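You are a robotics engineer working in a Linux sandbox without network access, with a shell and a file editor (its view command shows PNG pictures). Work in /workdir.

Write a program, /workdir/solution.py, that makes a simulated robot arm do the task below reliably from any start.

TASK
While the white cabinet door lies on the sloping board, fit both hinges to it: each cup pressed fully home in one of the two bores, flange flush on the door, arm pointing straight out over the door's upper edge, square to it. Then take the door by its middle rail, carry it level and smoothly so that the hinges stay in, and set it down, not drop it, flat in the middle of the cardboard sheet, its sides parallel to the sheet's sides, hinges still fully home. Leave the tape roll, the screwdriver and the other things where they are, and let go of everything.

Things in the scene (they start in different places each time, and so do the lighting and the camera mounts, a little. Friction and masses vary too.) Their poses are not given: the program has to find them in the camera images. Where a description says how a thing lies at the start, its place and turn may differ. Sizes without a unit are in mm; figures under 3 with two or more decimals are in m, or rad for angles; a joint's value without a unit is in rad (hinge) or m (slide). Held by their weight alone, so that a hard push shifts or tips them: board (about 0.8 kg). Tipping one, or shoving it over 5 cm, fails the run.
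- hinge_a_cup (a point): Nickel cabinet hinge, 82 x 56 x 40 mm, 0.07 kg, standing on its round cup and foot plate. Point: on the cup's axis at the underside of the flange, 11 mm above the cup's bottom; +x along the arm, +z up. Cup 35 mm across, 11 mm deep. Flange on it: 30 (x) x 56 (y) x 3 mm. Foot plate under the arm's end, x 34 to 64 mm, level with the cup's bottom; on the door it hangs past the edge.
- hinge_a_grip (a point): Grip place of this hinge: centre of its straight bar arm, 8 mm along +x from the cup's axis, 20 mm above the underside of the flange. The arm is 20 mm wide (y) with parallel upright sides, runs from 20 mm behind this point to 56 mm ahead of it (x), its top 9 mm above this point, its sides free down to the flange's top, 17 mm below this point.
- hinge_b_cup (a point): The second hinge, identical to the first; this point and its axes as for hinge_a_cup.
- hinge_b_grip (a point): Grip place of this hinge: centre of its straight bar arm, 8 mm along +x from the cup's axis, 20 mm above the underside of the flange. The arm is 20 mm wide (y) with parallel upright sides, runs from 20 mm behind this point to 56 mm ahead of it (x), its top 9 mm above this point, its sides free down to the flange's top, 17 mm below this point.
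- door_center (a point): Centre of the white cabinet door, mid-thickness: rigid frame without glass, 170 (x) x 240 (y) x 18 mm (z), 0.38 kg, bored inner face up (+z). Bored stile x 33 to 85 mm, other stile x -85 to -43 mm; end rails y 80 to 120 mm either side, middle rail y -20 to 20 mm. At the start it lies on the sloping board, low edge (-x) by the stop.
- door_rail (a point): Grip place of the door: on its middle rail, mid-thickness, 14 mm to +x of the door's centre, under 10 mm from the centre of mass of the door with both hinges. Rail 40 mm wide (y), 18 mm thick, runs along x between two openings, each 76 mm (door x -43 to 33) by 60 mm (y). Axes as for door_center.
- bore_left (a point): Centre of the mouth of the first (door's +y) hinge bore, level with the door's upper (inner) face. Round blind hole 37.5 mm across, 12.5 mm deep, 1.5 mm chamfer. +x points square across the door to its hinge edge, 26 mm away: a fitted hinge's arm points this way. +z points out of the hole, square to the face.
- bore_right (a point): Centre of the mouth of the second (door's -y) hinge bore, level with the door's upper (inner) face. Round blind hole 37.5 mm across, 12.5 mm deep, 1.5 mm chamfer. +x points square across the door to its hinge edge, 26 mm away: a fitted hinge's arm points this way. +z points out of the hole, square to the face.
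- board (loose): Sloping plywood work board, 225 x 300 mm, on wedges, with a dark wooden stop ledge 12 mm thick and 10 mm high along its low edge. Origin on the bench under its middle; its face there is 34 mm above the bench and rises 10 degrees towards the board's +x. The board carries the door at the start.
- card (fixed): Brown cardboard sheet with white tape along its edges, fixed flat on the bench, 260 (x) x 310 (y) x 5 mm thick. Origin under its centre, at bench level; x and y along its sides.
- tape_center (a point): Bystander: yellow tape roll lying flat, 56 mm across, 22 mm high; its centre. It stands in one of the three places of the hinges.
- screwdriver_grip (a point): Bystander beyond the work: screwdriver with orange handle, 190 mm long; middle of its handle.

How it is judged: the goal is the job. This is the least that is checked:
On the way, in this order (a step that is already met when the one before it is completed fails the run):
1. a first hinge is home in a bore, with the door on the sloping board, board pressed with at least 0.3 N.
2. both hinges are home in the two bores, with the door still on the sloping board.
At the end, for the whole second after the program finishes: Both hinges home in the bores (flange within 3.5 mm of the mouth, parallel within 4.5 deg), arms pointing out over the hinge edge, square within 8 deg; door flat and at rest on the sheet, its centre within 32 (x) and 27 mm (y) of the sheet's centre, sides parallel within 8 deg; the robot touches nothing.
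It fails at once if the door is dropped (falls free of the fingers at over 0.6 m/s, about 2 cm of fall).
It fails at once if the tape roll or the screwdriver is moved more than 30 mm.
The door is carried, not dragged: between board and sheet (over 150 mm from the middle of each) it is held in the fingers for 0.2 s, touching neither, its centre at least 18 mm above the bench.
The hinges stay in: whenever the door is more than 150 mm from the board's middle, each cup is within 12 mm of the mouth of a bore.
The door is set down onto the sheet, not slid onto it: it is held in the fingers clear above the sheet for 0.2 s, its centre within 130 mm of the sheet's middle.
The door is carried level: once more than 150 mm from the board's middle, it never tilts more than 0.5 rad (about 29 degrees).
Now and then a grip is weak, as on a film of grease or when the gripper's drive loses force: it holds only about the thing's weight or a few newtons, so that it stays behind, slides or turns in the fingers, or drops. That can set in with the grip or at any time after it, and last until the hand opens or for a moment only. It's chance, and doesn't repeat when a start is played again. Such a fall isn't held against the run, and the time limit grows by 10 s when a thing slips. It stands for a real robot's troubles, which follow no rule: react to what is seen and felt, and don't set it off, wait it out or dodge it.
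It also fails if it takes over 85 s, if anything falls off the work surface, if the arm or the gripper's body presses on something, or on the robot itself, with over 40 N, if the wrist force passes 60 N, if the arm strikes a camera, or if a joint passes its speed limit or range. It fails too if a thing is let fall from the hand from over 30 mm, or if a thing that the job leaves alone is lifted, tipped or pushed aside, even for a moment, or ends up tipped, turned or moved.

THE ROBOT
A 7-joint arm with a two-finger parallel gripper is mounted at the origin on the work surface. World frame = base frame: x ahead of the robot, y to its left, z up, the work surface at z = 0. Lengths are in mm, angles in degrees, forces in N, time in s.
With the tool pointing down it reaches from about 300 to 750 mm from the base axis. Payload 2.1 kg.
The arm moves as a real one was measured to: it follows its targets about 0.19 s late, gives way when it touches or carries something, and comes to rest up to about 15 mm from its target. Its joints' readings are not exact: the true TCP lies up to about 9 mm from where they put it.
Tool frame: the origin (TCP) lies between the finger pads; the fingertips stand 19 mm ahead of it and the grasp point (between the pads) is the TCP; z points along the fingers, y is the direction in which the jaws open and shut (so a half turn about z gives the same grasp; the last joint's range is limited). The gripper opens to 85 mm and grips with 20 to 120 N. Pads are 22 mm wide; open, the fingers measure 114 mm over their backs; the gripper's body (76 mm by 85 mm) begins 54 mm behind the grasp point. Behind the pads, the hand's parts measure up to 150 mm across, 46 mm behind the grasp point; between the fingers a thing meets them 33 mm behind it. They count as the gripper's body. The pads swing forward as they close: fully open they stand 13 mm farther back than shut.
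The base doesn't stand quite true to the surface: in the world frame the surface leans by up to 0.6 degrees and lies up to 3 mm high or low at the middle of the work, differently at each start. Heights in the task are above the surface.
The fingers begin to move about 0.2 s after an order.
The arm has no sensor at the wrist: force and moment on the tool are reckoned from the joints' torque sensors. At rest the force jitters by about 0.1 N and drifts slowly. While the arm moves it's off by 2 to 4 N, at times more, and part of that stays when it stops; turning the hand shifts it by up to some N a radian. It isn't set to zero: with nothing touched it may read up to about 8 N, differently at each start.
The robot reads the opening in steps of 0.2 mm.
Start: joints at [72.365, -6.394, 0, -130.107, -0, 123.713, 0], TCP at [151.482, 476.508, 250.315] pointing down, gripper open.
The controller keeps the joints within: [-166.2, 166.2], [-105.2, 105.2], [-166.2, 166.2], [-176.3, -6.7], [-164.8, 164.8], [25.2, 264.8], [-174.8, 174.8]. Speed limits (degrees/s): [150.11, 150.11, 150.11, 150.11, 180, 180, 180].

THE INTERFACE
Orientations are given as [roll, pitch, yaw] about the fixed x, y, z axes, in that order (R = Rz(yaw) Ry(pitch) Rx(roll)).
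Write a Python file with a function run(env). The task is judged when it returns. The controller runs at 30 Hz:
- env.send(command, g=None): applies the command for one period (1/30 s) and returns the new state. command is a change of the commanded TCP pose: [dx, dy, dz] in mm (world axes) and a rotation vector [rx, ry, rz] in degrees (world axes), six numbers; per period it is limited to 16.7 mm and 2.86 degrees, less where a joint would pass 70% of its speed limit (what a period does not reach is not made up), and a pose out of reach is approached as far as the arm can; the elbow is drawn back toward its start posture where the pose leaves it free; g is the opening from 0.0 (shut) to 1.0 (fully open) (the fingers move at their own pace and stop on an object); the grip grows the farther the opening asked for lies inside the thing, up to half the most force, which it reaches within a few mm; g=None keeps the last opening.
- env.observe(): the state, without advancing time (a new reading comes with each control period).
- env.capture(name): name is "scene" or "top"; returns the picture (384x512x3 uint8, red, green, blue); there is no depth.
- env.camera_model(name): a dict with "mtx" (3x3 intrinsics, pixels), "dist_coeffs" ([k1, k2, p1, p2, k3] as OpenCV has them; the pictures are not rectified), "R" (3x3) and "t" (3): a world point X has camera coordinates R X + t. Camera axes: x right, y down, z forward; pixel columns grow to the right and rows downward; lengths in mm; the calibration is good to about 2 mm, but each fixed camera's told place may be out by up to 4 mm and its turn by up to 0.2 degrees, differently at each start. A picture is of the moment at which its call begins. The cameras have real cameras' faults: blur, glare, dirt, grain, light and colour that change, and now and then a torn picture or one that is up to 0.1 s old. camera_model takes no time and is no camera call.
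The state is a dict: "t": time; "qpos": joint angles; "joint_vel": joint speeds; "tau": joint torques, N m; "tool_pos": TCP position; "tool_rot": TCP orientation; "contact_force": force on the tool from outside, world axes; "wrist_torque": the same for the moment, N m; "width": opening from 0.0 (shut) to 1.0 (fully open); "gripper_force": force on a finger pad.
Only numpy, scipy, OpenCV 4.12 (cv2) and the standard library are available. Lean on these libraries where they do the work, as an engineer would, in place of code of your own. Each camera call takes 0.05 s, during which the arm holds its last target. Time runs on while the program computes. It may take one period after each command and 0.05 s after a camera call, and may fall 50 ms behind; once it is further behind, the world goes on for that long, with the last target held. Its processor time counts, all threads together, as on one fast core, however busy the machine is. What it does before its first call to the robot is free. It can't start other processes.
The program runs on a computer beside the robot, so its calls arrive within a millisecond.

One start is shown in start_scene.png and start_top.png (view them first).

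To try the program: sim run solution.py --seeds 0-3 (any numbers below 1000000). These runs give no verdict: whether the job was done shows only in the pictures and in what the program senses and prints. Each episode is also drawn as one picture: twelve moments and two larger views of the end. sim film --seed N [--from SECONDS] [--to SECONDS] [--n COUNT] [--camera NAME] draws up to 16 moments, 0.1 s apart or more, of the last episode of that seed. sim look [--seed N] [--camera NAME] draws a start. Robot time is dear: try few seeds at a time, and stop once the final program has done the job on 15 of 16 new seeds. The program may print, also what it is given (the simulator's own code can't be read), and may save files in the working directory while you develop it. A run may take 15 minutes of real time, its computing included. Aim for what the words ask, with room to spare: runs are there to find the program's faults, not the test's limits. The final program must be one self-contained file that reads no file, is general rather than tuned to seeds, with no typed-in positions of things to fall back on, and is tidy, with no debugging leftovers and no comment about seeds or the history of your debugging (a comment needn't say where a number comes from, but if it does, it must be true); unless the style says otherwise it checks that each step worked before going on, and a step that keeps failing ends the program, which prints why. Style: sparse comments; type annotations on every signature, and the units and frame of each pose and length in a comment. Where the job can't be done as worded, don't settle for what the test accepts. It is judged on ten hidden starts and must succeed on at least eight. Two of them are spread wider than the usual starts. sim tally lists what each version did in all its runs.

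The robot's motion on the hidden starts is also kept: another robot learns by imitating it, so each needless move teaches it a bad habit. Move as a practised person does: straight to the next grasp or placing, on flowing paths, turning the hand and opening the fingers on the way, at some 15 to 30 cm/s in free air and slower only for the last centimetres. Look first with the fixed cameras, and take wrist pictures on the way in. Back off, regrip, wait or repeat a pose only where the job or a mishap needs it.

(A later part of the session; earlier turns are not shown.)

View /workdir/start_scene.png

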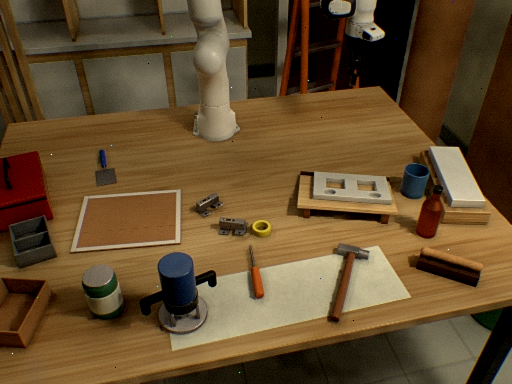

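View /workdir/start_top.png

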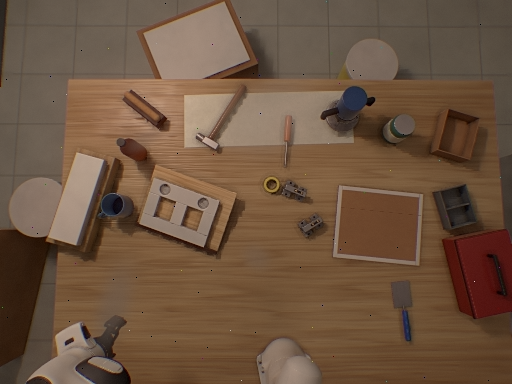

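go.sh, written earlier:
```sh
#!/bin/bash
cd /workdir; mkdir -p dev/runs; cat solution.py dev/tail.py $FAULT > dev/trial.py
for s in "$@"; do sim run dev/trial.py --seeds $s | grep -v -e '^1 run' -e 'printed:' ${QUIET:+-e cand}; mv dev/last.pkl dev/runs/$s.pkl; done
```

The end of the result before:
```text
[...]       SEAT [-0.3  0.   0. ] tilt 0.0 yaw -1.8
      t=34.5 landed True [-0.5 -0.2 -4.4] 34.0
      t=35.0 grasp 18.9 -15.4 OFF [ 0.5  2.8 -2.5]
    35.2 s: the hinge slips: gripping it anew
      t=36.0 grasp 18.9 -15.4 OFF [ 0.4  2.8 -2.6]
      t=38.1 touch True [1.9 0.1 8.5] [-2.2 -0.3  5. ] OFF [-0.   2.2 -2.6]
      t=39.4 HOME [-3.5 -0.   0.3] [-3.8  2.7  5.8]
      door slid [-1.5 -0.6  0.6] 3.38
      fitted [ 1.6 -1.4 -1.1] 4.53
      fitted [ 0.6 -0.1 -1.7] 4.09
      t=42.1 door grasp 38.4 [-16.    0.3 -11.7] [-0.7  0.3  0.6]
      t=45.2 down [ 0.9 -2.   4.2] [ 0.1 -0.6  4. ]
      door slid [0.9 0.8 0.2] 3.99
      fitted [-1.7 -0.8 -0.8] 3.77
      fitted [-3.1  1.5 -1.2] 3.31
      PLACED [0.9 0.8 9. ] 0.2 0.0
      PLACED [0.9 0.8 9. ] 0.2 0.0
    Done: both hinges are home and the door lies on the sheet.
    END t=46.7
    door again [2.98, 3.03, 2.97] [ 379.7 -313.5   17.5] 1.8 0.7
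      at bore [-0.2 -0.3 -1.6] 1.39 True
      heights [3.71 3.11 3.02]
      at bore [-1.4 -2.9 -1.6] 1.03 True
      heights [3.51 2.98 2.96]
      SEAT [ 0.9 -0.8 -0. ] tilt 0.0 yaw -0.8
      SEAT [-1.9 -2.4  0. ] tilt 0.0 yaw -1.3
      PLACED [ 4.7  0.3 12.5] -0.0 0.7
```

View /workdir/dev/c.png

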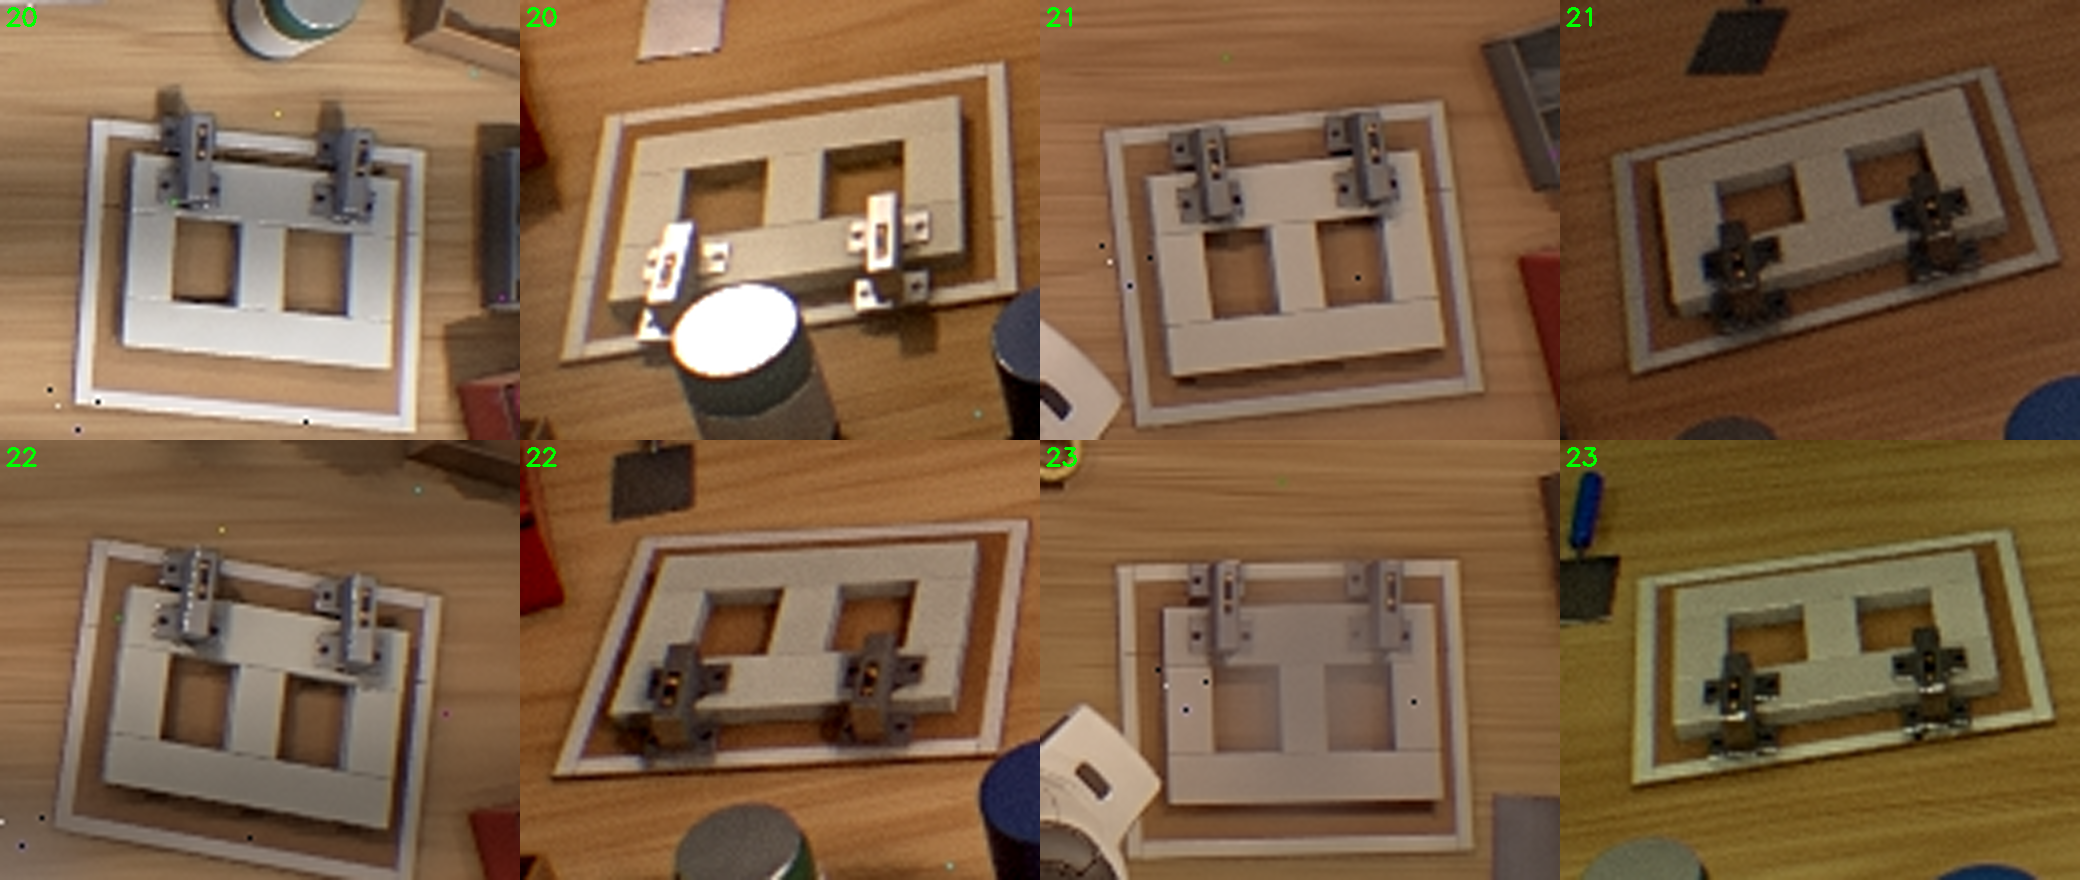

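```bash
cd /workdir && cat -n solution.py | sed -n 1,520p
```

```bash
cd /workdir && cat -n solution.py | sed -n 520,1100p
```

```bash
cd /workdir && cat dev/go.sh dev/tail.py dev/edlib.py dev/audit.py dev/f_dturn.py dev/f_hlate.py dev/f_hdrop2.py dev/f_dlate.py dev/f_hturn.py; ls dev; sim tally
```

```text
     1	"""Fit two hinges to a cabinet door, then carry the door to the cardboard sheet.
     2	
     3	Lengths are in mm, angles in degrees, forces in N. A Pose is a 4x4 matrix from a thing's
     4	own frame to the world frame, unless its comment names another. The hand frame is the tool
     5	frame turned half round x, so that z points from the fingers up to the wrist.
     6	"""
     7	from collections import deque
     8	from collections.abc import Callable, Sequence
     9	from dataclasses import dataclass
    10	from functools import partial
    11	from typing import Any
    12	
    13	import cv2
    14	import numpy as np
    15	from scipy.ndimage import convolve1d
    16	from scipy.spatial.transform import Rotation
    17	
    18	cv2.setNumThreads(1)
    19	np.set_printoptions(suppress=True)
    20	
    21	Array = np.ndarray
    22	Pose = np.ndarray
    23	Legs = list[tuple[Pose, float]]  # hand poses, each with the speed in mm/s at which to go there
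    24	
    25	SLOPE = 10.0  # degrees
    26	DOOR_HEIGHT = 40.2  # mm, the door's centre above the bench while it lies on the board
    27	CUP_DEPTH = 11.0  # mm
    28	CARD_TOP = 5.0  # mm above the bench
    29	BORES = [(59.0, 70.0, 9.0), (59.0, -70.0, 9.0)]  # mm, door frame
    30	ARM_WIDTH, RAIL_WIDTH = 20.0, 40.0  # mm, the hinge's arm and the door's middle rail
    31	HINGE_GRIP = (12.0, 0.0, 22.0)  # mm, the TCP in the hinge frame, with the fingertips on the flange
    32	DOOR_GRIP = (15.0, 0.0, 10.5)  # mm, the TCP in the door frame
    33	LOOSE_OPENING, HINGE_OPENING, DOOR_OPENING, FULL_OPENING = 23.0, 52.0, 64.0, 85.0  # mm between the pads
    34	LEAD_IN = [(11.0, 30.0), (2.0, 10.0), (-5.0, -14.0)]  # mm, x and z of the cup's slanting way down, bore frame
    35	LEAD_IN_TILT = 8.0  # degrees by which the cup's heel dips
    36	LOOKOUT = (320.0, -20.0, 280.0)  # mm, world: a place for the TCP that leaves the work in sight
    37	MAX_MISHAPS = 8
    38	
    39	PERIOD = 1 / 30  # s
    40	FAST, SLOW, TOUCH = 270.0, 70.0, 35.0  # mm/s
    41	TURN_SPEED = 76.0  # degrees/s
    42	ARM_RATE = np.array([7.0, 9.5, 10.0, 17.0, 17.0, 17.0])  # rad/s, natural frequency of each hand coordinate
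    43	ARM_LAG = np.array([0.17, 0.11, 0.16, 0.13, 0.14, 0.14])  # s, its lag on top of two periods of delay
    44	ARM_SAG = 3.0  # mm by which the TCP is taken to hang below its reading until a touch tells better
    45	
    46	SUPERSAMPLE = 4
    47	MAP_STEP = 3.0  # mm per pixel of the bench map
    48	MAP_X, MAP_Y = (200.0, 830.0), (-600.0, 600.0)  # mm, world: the bench within reach
    49	
    50	
    51	class Failure(Exception):
    52	    """The job cannot go on."""
    53	
    54	
    55	class Mishap(Exception):
    56	    """A step went wrong, and things must be found again."""
    57	
    58	
    59	def pose(xyz: Sequence[float] = (0, 0, 0), yaw: float = 0.0, pitch: float = 0.0, roll: float = 0.0) -> Pose:
    60	    out = np.eye(4)
    61	    out[:3, :3] = Rotation.from_euler("xyz", [roll, pitch, yaw], degrees=True).as_matrix()
    62	    out[:3, 3] = xyz
    63	    return out
    64	
    65	
    66	def raised(frame: Pose, height: float) -> Pose:
    67	    """The pose moved up by height mm along world z."""
    68	    return pose((0, 0, height)) @ frame
    69	
    70	
    71	def apply(frame: Pose, points: Any) -> Array:
    72	    return np.asarray(points, float) @ frame[:3, :3].T + frame[:3, 3]
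    73	
    74	
    75	def relative(base: Pose, frame: Pose) -> Pose:
    76	    return np.linalg.inv(base) @ frame
    77	
    78	
    79	def heading(frame: Pose) -> float:
    80	    return float(np.degrees(np.arctan2(frame[1, 0], frame[0, 0])))
    81	
    82	
    83	def bearing(frame: Pose) -> float:
    84	    return float(np.degrees(np.arctan2(frame[1, 3], frame[0, 3])))
    85	
    86	
    87	def tilt(frame: Pose) -> float:
    88	    return float(np.degrees(np.arccos(min(frame[2, 2], 1.0))))
    89	
    90	
    91	def distance(a: Pose, b: Pose) -> float:
    92	    """Horizontal distance in mm."""
    93	    return float(np.linalg.norm(a[:2, 3] - b[:2, 3]))
    94	
    95	
    96	def wrap(angle: float, period: float = 360.0) -> float:
    97	    return (angle + period / 2) % period - period / 2
    98	
    99	
   100	# ---------------------------------------------------------------- shapes
   101	
   102	
   103	@dataclass
   104	class Face:
   105	    outlines: list[Array]  # mm, the thing's frame; any after the first are holes
   106	    paint: str  # faces of one paint share a colour, which is fitted to the picture
   107	    normal: tuple[float, float, float] = (0, 0, 1)  # all zero for a convex solid, drawn as its hull
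   108	
   109	
   110	def rect(x0: float, x1: float, y0: float, y1: float, z: float) -> Array:
   111	    return np.array([[x0, y0, z], [x1, y0, z], [x1, y1, z], [x0, y1, z]], float)
   112	
   113	
   114	def disc(x: float, y: float, z: float, radius: float, count: int = 10) -> Array:
   115	    a = np.arange(count) * 2 * np.pi / count
   116	    return np.c_[x + radius * np.cos(a), y + radius * np.sin(a), np.full(count, z)]
   117	
   118	
   119	def walls(outline: Array, depth: float, inward: bool = False) -> list[Face]:
   120	    faces = []
   121	    for a, b in zip(outline, np.roll(outline, -1, 0)):
   122	        n = np.array([b[1] - a[1], a[0] - b[0], 0]) * (-1 if inward else 1)
   123	        side = round(np.arctan2(n[1], n[0]) / (np.pi / 2)) % 4
   124	        faces.append(Face([np.array([a, b, b - (0, 0, depth), a - (0, 0, depth)])], f"side {side}", tuple(n)))
   125	    return faces
   126	
   127	
   128	def block(top: Array, depth: float, paint: str) -> list[Face]:
   129	    return walls(top, depth) + [Face([top], paint)]
   130	
   131	
   132	def moved(faces: list[Face], frame: Pose) -> list[Face]:
   133	    return [Face([apply(frame, o) for o in f.outlines], f.paint, tuple(frame[:3, :3] @ f.normal)) for f in faces]
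   134	
   135	
   136	def hinge_base() -> list[Face]:
   137	    faces = block(disc(0, 0, 0, 17.5, 12), CUP_DEPTH, "plate")
   138	    faces += block(rect(34, 64, -24, 24, -6), 5, "plate")
   139	    faces += [Face([disc(49, y, -6, 2.5)], "hole") for y in (-18, 18)]
   140	    faces += walls(rect(38, 60, -9, 9, 3), 9)
   141	    faces += block(rect(-15, 15, -28, 28, 3), 3, "plate")
   142	    return faces + [Face([disc(0, y, 3, 2.5)], "hole") for y in (-22, 22)]
   143	
   144	
   145	def hinge_arm() -> list[Face]:
   146	    faces = block(rect(-12, 64, -10, 10, 29), 26, "top")
   147	    faces += [Face([rect(20, 53, -3.5, 3.5, 29)], "slot")]
   148	    return faces + [Face([disc(x, 0, 29, 3.5)], "screw") for x in (28, 48)]
   149	
   150	
   151	def door_faces() -> list[Face]:
   152	    rim = rect(-85, 85, -120, 120, 9)
   153	    openings = [rect(-43, 33, 20, 80, 9), rect(-43, 33, -80, -20, 9)]
   154	    mouths = [disc(*bore, 19.5, 20) for bore in BORES]
   155	    ground = [(-105, -85, -140, 140), (85, 105, -140, 140), (-85, 85, 120, 140), (-85, 85, -140, -120)]
   156	    faces = [Face([rect(*r, -9)], f"ground {i}") for i, r in enumerate(ground + [(-85, 85, -120, 120)])]
   157	    for opening in openings:
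   158	        faces += walls(opening, 18, inward=True)
   159	    faces += [Face([mouth], "bore wall") for mouth in mouths]
   160	    faces += [Face([disc(x, y, z - 12.5, 18.75, 20)], "bore floor") for x, y, z in BORES]
   161	    return faces + walls(rim, 18) + [Face([rim, *openings, *mouths], "top")]
   162	
   163	
   164	def card_faces() -> list[Face]:
   165	    return [Face([rect(-130, 130, -155, 155, 0)], "tape"), Face([rect(-112, 112, -137, 137, 0)], "card")]
   166	
   167	
   168	def link(a: Array, b: Array, radius: float = 5.0) -> list[Array]:
   169	    along = (b - a) / np.linalg.norm(b - a) * radius
   170	    across = along[::-1] * (1, -1)
   171	    return [a + across, a - along, a - across, b - across, b + along, b + across]
   172	
   173	
   174	def half_hand(opening: float, side: int) -> list[Face]:
   175	    """One finger, its linkage and half the palm, in mm in the hand frame."""
   176	    pad = opening / 2
   177	    drop = np.sqrt(57.0**2 - (pad - 5) ** 2)
   178	    tip = 39 - drop
   179	    pivot, knuckle, drive = np.array([12.7, 83.4]), np.array([pad + 8, 83.4 - drop]), np.array([30.6, 89.0])
   180	    swing = np.arctan2(-drop, pad - 5) + np.radians(53.5)
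   181	    elbow, heel = drive + 32 * np.array([np.cos(swing), np.sin(swing)]), knuckle + (17.5, 4.5)
   182	    parts = [  # (y, z) profile and half thickness in x
   183	        ([(pad, tip), (pad + 4.5, tip), (pad + 12, tip + 11), (pad, tip + 11)], 7),
   184	        ([(pad, tip + 11), (pad + 12, tip + 11), (pad + 12, tip + 44), (pad, tip + 38)], 11),
   185	        (link(pivot, knuckle), 14),
   186	        (link(knuckle, heel), 7),
   187	        (link(heel, elbow), 11.5),
   188	        (link(drive, elbow), 11.5),
   189	        ([(0, 59), (19, 59), (32.5, 79), (32.5, 110), (0, 110)], 13.5),
   190	    ]
   191	    solids = [np.array([(x, side * y, z) for y, z in profile for x in (-half, half)]) for profile, half in parts]
   192	    return [Face([solid], "hand", (0, 0, 0)) for solid in [np.vstack(solids[:2]), *solids[2:]]]
   193	
   194	
   195	class Shape:
   196	    """Faces listed from back to front as seen from above."""
   197	
   198	    def __init__(self, faces: list[Face]) -> None:
   199	        self.paints = ["background"] + sorted({f.paint for f in faces})
   200	        self.points = np.vstack([o for f in faces for o in f.outlines])
   201	        self.normals = np.array([f.normal for f in faces], float)
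   202	        self.anchors = np.array([f.outlines[0][0] for f in faces])
   203	        self.faces, start = [], 0
   204	        for face in faces:
   205	            spans = []
   206	            for outline in face.outlines:
   207	                spans.append(slice(start, start + len(outline)))
   208	                start += len(outline)
   209	            self.faces.append((spans, self.paints.index(face.paint), not any(face.normal)))
   210	
   211	
   212	HINGE_BASE, HINGE_ARM = hinge_base(), hinge_arm()
   213	HINGE, DOOR, CARD = Shape(HINGE_BASE + HINGE_ARM), Shape(door_faces()), Shape(card_faces())
   214	
   215	
   216	# ---------------------------------------------------------------- model fitting
   217	
   218	
   219	class Camera:
   220	    def __init__(self, model: dict[str, Array]) -> None:
   221	        self.mtx, self.dist, self.rot = (np.array(model[key]) for key in ("mtx", "dist_coeffs", "R"))
   222	        self.centre = -self.rot.T @ model["t"]  # mm, world
   223	
   224	    def project(self, points: Array) -> Array:
   225	        """Pixels of world points in mm. Unlike cv2.projectPoints, it spends no time on Jacobians."""
   226	        p = (points - self.centre) @ self.rot.T
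   227	        x, y = p[..., 0] / p[..., 2], p[..., 1] / p[..., 2]
   228	        k1, k2, p1, p2, k3 = self.dist
   229	        r2 = x * x + y * y
   230	        gain = 1 + r2 * (k1 + r2 * (k2 + r2 * k3))
   231	        u = x * gain + 2 * p1 * x * y + p2 * (r2 + 2 * x * x)
   232	        v = y * gain + 2 * p2 * x * y + p1 * (r2 + 2 * y * y)
   233	        return np.stack([u, v], -1) * self.mtx.diagonal()[:2] + self.mtx[:2, 2]
   234	
   235	    def at_height(self, point: Array, height: float) -> Array:
   236	        """The world point at z = height mm on the line of sight to point."""
   237	        sight = point - self.centre
   238	        return point + sight * (height - point[2]) / sight[2]
   239	
   240	    def across(self, point: Array) -> Array:
   241	        """Two world unit vectors square to the line of sight to a point: sideways and upward."""
   242	        sight = point - self.centre
   243	        sideways = np.cross(sight, (0, 0, 1))
   244	        axes = np.array([sideways, np.cross(sideways, sight)])
   245	        return axes / np.linalg.norm(axes, axis=1, keepdims=True)
   246	
   247	
   248	class Patch:
   249	    """The part of a picture round a shape, to be compared with drawings of that shape."""
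   250	
   251	    def __init__(self, camera: Camera, picture: Array, shape: Shape, guess: Pose, margin: int = 4,
   252	                 backdrop: Array | None = None) -> None:
   253	        self.camera, self.shape = camera, shape
   254	        pixels = camera.project(apply(guess, shape.points))
   255	        self.corner = np.clip(pixels.min(0) - margin, 0, np.array(picture.shape[1::-1]) - 8).astype(int)
   256	        end = np.maximum(pixels.max(0).astype(int) + margin + 2, self.corner + 8)
   257	        self.window = window = np.s_[self.corner[1]:end[1], self.corner[0]:end[0]]
   258	        self.size = rows, cols = picture[window].shape[:2]
   259	        self.colours = picture[window].reshape(-1, 3).astype(np.float32)
   260	        cells = np.arange(rows * cols).reshape(self.size) * len(shape.paints)
   261	        self.cells = cells.repeat(SUPERSAMPLE, 0).repeat(SUPERSAMPLE, 1)
   262	        inside = (self.draw(guess)[:, 0] < 0.5).reshape(self.size).astype(np.uint8)
   263	        self.used = cv2.dilate(inside, cv2.getStructuringElement(cv2.MORPH_ELLIPSE, (2 * margin + 1,) * 2)).ravel() > 0
   264	        # The background is a smooth colour field, plus any mix of the backdrop's channels.
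   265	        hats = [np.maximum(1 - np.abs(np.linspace(0, 2, n)[:, None] - np.arange(3)), 0) for n in self.size]
   266	        self.field = np.kron(*hats).astype(np.float32)
   267	        if backdrop is not None:
   268	            earlier = backdrop[window].reshape(-1, 3)
   269	            self.field = np.hstack([self.field, (earlier - earlier.mean(0)) / 40], dtype=np.float32)
   270	
   271	    def draw(self, at: Pose) -> Array:
   272	        """The share of each paint in each pixel."""
   273	        shape = self.shape
   274	        pixels = self.camera.project(apply(at, shape.points)) - self.corner
   275	        pixels = np.rint(((pixels + 0.5) * SUPERSAMPLE - 0.5) * 16).astype(np.int32)
   276	        eye = (self.camera.centre - at[:3, 3]) @ at[:3, :3]
   277	        facing = ((eye - shape.anchors) * shape.normals).sum(1) > 0
   278	        canvas = np.zeros(self.cells.shape, np.uint8)
   279	        for (spans, paint, solid), seen in zip(shape.faces, facing):
   280	            if solid:
   281	                cv2.fillConvexPoly(canvas, cv2.convexHull(pixels[spans[0]]), paint, shift=4)
   282	            elif seen:
   283	                cv2.fillPoly(canvas, [pixels[s] for s in spans], paint, shift=4)
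   284	        count = len(shape.paints)
   285	        shares = np.bincount((self.cells + canvas).ravel(), minlength=len(self.colours) * count)
   286	        shares = shares.astype(np.float32).reshape(*self.size, count) / SUPERSAMPLE**2
   287	        return cv2.GaussianBlur(shares, (3, 3), 0.55).reshape(-1, count)
   288	
   289	    def hide(self, points: Array) -> None:
   290	        """Ignore the pixels behind a convex solid, given by world points in mm."""
   291	        hull = cv2.convexHull(np.rint(self.camera.project(points) - self.corner).astype(np.int32))
< truncated 64 characters >uint8), hull, 1)
   293	        self.used &= cv2.dilate(mask, np.ones((3, 3))).ravel() == 0
   294	
   295	    def design(self, at: Pose) -> Array:
   296	        shares = self.draw(at)[self.used]
   297	        return np.hstack([shares[:, 1:], shares[:, :1] * self.field[self.used]])
   298	
   299	    def compare(self, at: Pose, nudged: list[tuple[Pose, Pose]]) -> tuple[Array, Array, float, dict[str, float]]:
   300	        """Weighted colour errors, their slopes along pairs of nudged poses, a score, and each paint's brightness."""
   301	        design, mean = self.design(at), self.colours[self.used].mean(0)
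   302	        colours = self.colours[self.used] - mean
   303	        weight = np.ones((len(colours), 1), np.float32)
   304	        for _ in range(2):
   305	            solver = np.linalg.inv(design.T @ (design * weight) + 0.05 * np.eye(design.shape[1])) @ (design * weight).T
   306	            paints = solver @ colours
   307	            error = colours - design @ paints
   308	            noise = error.T @ (error * weight) / weight.sum() + 4 * np.eye(3)
   309	            whiten = np.linalg.cholesky(np.linalg.inv(noise))
   310	            weight = 1 / (1 + ((error @ whiten) ** 2).sum(1, keepdims=True) / 12)
   311	        slopes = []
   312	        for more, less in nudged:
   313	            change = (self.design(more) - self.design(less)) @ paints / 2
   314	            slopes.append(((change - design @ (solver @ change)) @ whiten * np.sqrt(weight)).ravel())
   315	        score = np.linalg.slogdet(np.cov(colours.T) + 4 * np.eye(3))[1] - np.linalg.slogdet(noise)[1]
   316	        brightness = dict(zip(self.shape.paints[1:], (paints + mean).mean(1)))
   317	        return (error @ whiten * np.sqrt(weight)).ravel(), np.array(slopes).T, float(score), brightness
   318	
   319	
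   320	@dataclass
   321	class Fit:
   322	    pose: Pose
   323	    params: Array
   324	    score: float  # log of the factor by which the drawing shrinks the unexplained colour variance
   325	    brightness: dict[str, float]
   326	
   327	
   328	def fit(patches: Sequence[Patch], place: Callable[[Array], Pose], start: Sequence[float],
   329	        steps: Sequence[float], rounds: int = 6) -> Fit:
   330	    """Robust Gauss-Newton on the parameters of a pose; the colours are solved for anew in each round."""
   331	    params, scale = np.array(start, float), np.array(steps, float)
   332	    for _ in range(rounds):
   333	        nudged = [(place(params + step), place(params - step)) for step in np.diag(scale)]
   334	        errors, slopes, _, _ = zip(*(patch.compare(place(params), nudged) for patch in patches))
   335	        move = np.linalg.lstsq(np.vstack(slopes), np.concatenate(errors), rcond=None)[0]
   336	        params += np.clip(1.2 * move, -3, 3) * scale
   337	        if np.abs(move).max() < 0.08:
   338	            break
   339	    _, _, scores, brightness = zip(*(patch.compare(place(params), []) for patch in patches))
   340	    return Fit(place(params), params, float(np.mean(scores)), brightness[0])
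   341	
   342	
   343	def align(camera: Camera, shade: Array, shape: Shape, paint: str, at: Pose, axes: Array) -> Array:
   344	    """Coarse steps in mm along two world axes that lay one paint of a shape on the bright part of shade."""
   345	    reach = 9  # pixels
   346	    patch = Patch(camera, np.dstack([shade] * 3), shape, at, reach)
   347	    template = patch.draw(at)[:, shape.paints.index(paint)].reshape(patch.size)[reach:-reach, reach:-reach]
   348	    match = cv2.matchTemplate(patch.colours[:, 0].reshape(patch.size), template, cv2.TM_CCOEFF_NORMED)
   349	    origin = at[:3, 3]
   350	    pixel_steps = camera.project(origin + axes) - camera.project(origin)
   351	    return np.linalg.solve(pixel_steps.T, np.array(cv2.minMaxLoc(match)[3]) - reach)
   352	
   353	
   354	def greyness_map(camera: Camera, picture: Array, height: float) -> Array:
   355	    """Log of blue over red, high on white and metal, on the level height mm above the bench; rows are world x."""
   356	    x, y = np.meshgrid(np.arange(*MAP_X, MAP_STEP), np.arange(*MAP_Y, MAP_STEP), indexing="ij")
   357	    pixels = camera.project(np.dstack([x, y, np.full_like(x, height)])).astype(np.float32)
   358	    grey = np.log((picture[..., 2] + 8) / (picture[..., 0] + 8)).astype(np.float32)
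   359	    return cv2.remap(cv2.medianBlur(grey, 3), pixels, None, cv2.INTER_LINEAR, borderMode=cv2.BORDER_REPLICATE)
   360	
   361	
   362	def search(grey: Array, outlines: list[Array], yaws: Array, count: int, coarse: int = 1) -> list[Array]:
   363	    """The best matches of a silhouette in a greyness map, as (x, y, yaw) in mm and degrees in the world frame."""
   364	    grey = cv2.resize(grey, None, fx=1 / coarse, fy=1 / coarse, interpolation=cv2.INTER_AREA)
   365	    step = MAP_STEP * coarse
   366	    half = int(np.linalg.norm(np.vstack(outlines)[:, :2], axis=1).max() / step) + 3
   367	    scores = []
   368	    for yaw in yaws:
   369	        canvas = np.zeros((2 * half + 1,) * 2, np.uint8)
   370	        turned = [apply(pose(yaw=yaw), outline)[:, 1::-1] / step + half for outline in outlines]
   371	        cv2.fillPoly(canvas, [np.rint(t * 16).astype(np.int32) for t in turned], 255, cv2.LINE_AA, 4)
   372	        near = cv2.dilate((canvas > 127).astype(np.float32), cv2.getStructuringElement(cv2.MORPH_ELLIPSE, (7, 7)))
   373	        near /= near.sum()
   374	        template = cv2.GaussianBlur(canvas.astype(np.float32), (5, 5), 0.8)
   375	        template = (template - (template * near).sum()) * near
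   376	        mean, square, match = (cv2.filter2D(a, -1, k) for a, k in ((grey, near), (grey * grey, near), (grey, template)))
   377	        spread = (np.maximum(square - mean * mean, 0) + 0.03**2) * (template**2).sum() / near.max()
   378	        scores.append(match / np.sqrt(spread))
   379	    stack = np.array(scores)
   380	    best, found = stack.max(0), []
   381	    for _ in range(count):
   382	        col, row = cv2.minMaxLoc(best)[3]
   383	        x, y = np.array([row, col]) * step + (MAP_X[0], MAP_Y[0]) + (step - MAP_STEP) / 2
   384	        found.append(np.array([x, y, yaws[stack[:, row, col].argmax()]]))
   385	        cv2.circle(best, (col, row), int(45 / step), -1, -1)
   386	    return found
   387	
   388	
   389	def on_board(p: Array) -> Pose:
   390	    return pose((p[0], p[1], DOOR_HEIGHT), p[2], -SLOPE)
   391	
   392	
   393	def on_card(p: Array) -> Pose:
   394	    return pose((p[0], p[1], CARD_TOP), p[2])
   395	
   396	
   397	def standing(p: Array) -> Pose:
   398	    """A hinge on the bench, from the world x, y in mm of the middle of its length, and its yaw."""
   399	    return pose((p[0], p[1], CUP_DEPTH), p[2]) @ pose((-24.5, 0, 0))
   400	
   401	
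   402	def nudged(start: Pose, p: Array) -> Pose:
   403	    """The pose start, moved in its own frame by as many of x, y, yaw, z, pitch, roll as p holds (mm, degrees)."""
   404	    x, y, yaw, z, pitch, roll = np.r_[p, np.zeros(6 - len(p))]
   405	    return start @ pose((x, y, z), yaw, pitch, roll)
   406	
   407	
   408	def has_slot(hinge: Fit) -> bool:
   409	    return hinge.brightness["slot"] < 0.8 * hinge.brightness["top"]
   410	
   411	
   412	DOOR_OUTLINE = [rect(-84, 84, -120, 120, 0), rect(-42, 32, 20, 80, 0), rect(-42, 32, -80, -20, 0)]
   413	CARD_OUTLINE = [face.outlines[0] for face in card_faces()]
   414	HINGE_SIDE = np.array([[40, 27, 0], [10, 27, 0], [10, 11, 0], [-10, 11, 0], [-10, 27, 0], [-40, 27, 0]], float)
   415	HINGE_OUTLINE = [np.vstack([HINGE_SIDE, -HINGE_SIDE])]
   416	
   417	
   418	class Eyes:
   419	    """Both fixed cameras. The poses it reports are in the world frame as the top camera sees it."""
   420	
   421	    def __init__(self, env: Any) -> None:
   422	        self.env = env
   423	        self.top, self.scene = (Camera(env.camera_model(name)) for name in ("top", "scene"))
   424	        self.survey()
   425	
   426	    def picture(self, name: str, count: int = 1) -> Array:
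   427	        return np.median([self.env.capture(name) for _ in range(count)], 0).astype(np.float32)
   428	
   429	    def survey(self) -> None:
   430	        """Picture the bench with the arm out of the way."""
   431	        self.overhead, self.backdrop = self.picture("top", 3), self.picture("scene", 3)
   432	
   433	    def both(self, shape: Shape, guess: Pose, margin: int, behind: Sequence[Array | None] = (None, None)) -> list[Patch]:
   434	        views = zip((self.top, self.scene), (self.overhead, self.backdrop), behind)
   435	        return [Patch(camera, picture, shape, guess, margin, backdrop) for camera, picture, backdrop in views]
   436	
   437	    def door_drawing(self, camera: Camera, door: Pose) -> Array:
   438	        """A picture of the bare door, with its top, its sides and its bores in one channel each."""
   439	        drawing = np.zeros_like(self.backdrop)
   440	        patch = Patch(camera, drawing, DOOR, door, 0)
   441	        channels = np.array([[paint.startswith(kind) for kind in ("top", "side", "bore")] for paint in DOOR.paints])
   442	        drawing[patch.window] = 100 * (patch.draw(door) @ channels).reshape(*patch.size, 3)
   443	        return drawing
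   444	
   445	    def door_on_board(self) -> Pose:
   446	        """Find the door, and shift the scene camera so that both cameras agree on it."""
   447	        grey = greyness_map(self.top, self.overhead, DOOR_HEIGHT + 9)
   448	        start = search(grey, DOOR_OUTLINE, np.arange(-90, 90, 6), 1, 2)[0]
   449	        above = fit([Patch(self.top, self.overhead, DOOR, on_board(start), 0)], on_board, start, (1.5, 1.5, 0.8), 8)
   450	        start = above.params + np.r_[align(self.scene, self.backdrop[..., 2], DOOR, "top", above.pose, np.eye(3)[:2]), 0]
   451	        aside = fit([Patch(self.scene, self.backdrop, DOOR, on_board(start), 0)], on_board, start, (1.5, 1.5, 0.8), 8)
   452	        print('door', above.params.round(1), (aside.params - above.params).round(1), round(above.score, 2), round(aside.score, 2))
   453	        if min(above.score, aside.score) < 2.0:
   454	            raise Failure("the door was not found")
   455	        self.scene.centre += above.pose[:3, 3] - aside.pose[:3, 3]
   456	        return on_board(np.r_[above.params[:2], (above.params[2] + aside.params[2]) / 2])
   457	
   458	    def card(self) -> Pose:
   459	        grey = cv2.morphologyEx(greyness_map(self.top, self.overhead, CARD_TOP), cv2.MORPH_TOPHAT, np.ones((9, 9)))
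   460	        start = search(grey, CARD_OUTLINE, np.arange(-90, 90, 6), 1, 3)[0]
   461	        found = fit([Patch(self.top, self.overhead, CARD, on_card(start))], on_card, start, (2, 2, 0.8))
   462	        print('card', found.params.round(1), round(found.score, 2))
   463	        if found.score < 1.2:
   464	            raise Failure("the cardboard sheet was not found")
   465	        return found.pose
   466	
   467	    def door_anywhere(self, last_yaw: float) -> Pose:
   468	        grey = greyness_map(self.top, self.overhead, 35)
   469	        x, y, yaw = search(grey, DOOR_OUTLINE, np.arange(-90, 90, 6), 1, 2)[0]
   470	        yaw = last_yaw + wrap(yaw - last_yaw, 180)
   471	        fits = []
   472	        for height, pitch in ((DOOR_HEIGHT, -SLOPE), (26.0, -SLOPE / 2), (11.0, 0.0)):
   473	            guess = pose(self.top.at_height(np.array([x, y, 26.0]), height), yaw, pitch)
   474	            for _ in range(2):
   475	                found = fit(self.both(DOOR, guess, 0), partial(nudged, guess), np.zeros(6), (2, 2, 1, 2, 1.5, 1.5), 5)
   476	                guess = found.pose
   477	            fits.append(found)
   478	        best = max(fits, key=lambda f: f.score)
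   479	        print('door again', [round(f.score, 2) for f in fits], best.pose[:3, 3].round(1), round(heading(best.pose), 1), round(tilt(best.pose), 1))
   480	        if best.score < 2.0 or tilt(best.pose) > 30:
   481	            raise Failure("the door is not lying where it can be gripped")
   482	        return best.pose
   483	
   484	    def hinges_on_wood(self) -> list[Pose]:
   485	        """Upright hinges as the top camera alone sees them, taken to stand on the bench; the clearest come first."""
   486	        leads = []
   487	        for start in search(greyness_map(self.top, self.overhead, 14), HINGE_OUTLINE, np.arange(0, 180, 12), 7):
   488	            patch = Patch(self.top, self.overhead, HINGE, standing(start))
   489	            ways = [fit([patch], standing, start + (0, 0, turn), (1.2, 1.2, 2.5), 4) for turn in (0, 180)]
   490	            worse, better = sorted(ways, key=lambda f: f.score)
   491	            # Only a hinge has a dark slot at one end, and so fits much better one way round than the other.
   492	            if has_slot(better) and better.score - worse.score > 0.4:
   493	                leads.append((better.score - worse.score, better.pose))
   494	        print('  leads', [(round(l, 2), h[:3, 3].round().tolist()) for l, h in leads])
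   495	        return [hinge for _, hinge in sorted(leads, key=lambda lead: -lead[0])]
   496	
   497	    def best_of(self, guesses: list[Pose], steps: Sequence[float], behind: Sequence[Array | None]) -> Pose:
   498	        """The best fit of a hinge to both pictures, from guesses at rising heights."""
   499	        middle = guesses[len(guesses) // 2]
   500	        patches = [Patch(self.top, self.overhead, HINGE, middle, 4, behind[0]),
   501	                   Patch(self.scene, self.backdrop, HINGE, middle, 2 * len(guesses) + 2, behind[1])]
   502	        fits = [fit(patches, partial(nudged, guess), np.zeros(len(steps)), steps, 5) for guess in guesses]
   503	        print('  heights', np.round([f.score for f in fits], 2))
   504	        return max(fits, key=lambda f: f.score).pose
   505	
   506	    def hinges_on_bench(self) -> list[Pose]:
   507	        return [self.best_of([hinge], (1.2, 1.2, 2.5, 1.5), (None, None)) for hinge in self.hinges_on_wood()[:2]]
   508	
   509	    def hinges_anywhere(self, door: Pose) -> list[Pose]:
   510	        behind = [self.door_drawing(camera, door) for camera in (self.top, self.scene)]
   511	        hinges = []
   512	        for bore in (door @ pose(b) for b in BORES):
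   513	            patch = Patch(self.top, self.overhead, HINGE, bore @ pose((-6, 0, 0)), 7, behind[0])
   514	            fits = [fit([patch], partial(nudged, bore), (x, 0, 0), (2, 2, 3), 5) for x in (-22, -11, 0, 10)]
   515	            best = max(fits, key=lambda f: f.score)
   516	            bare = patch.compare(bore @ pose((0, 300, 0)), [])[2]
   517	            print('  at bore', best.params.round(1), round(best.score - bare, 2), has_slot(best))
   518	            if has_slot(best) and best.score > bare + 0.2:
   519	                guesses = []
   520	                for lift, pitch in ((0.0, 0.0), (6.0, -12.0), (CUP_DEPTH, 0.0)):  # home, heel in, on the face
```

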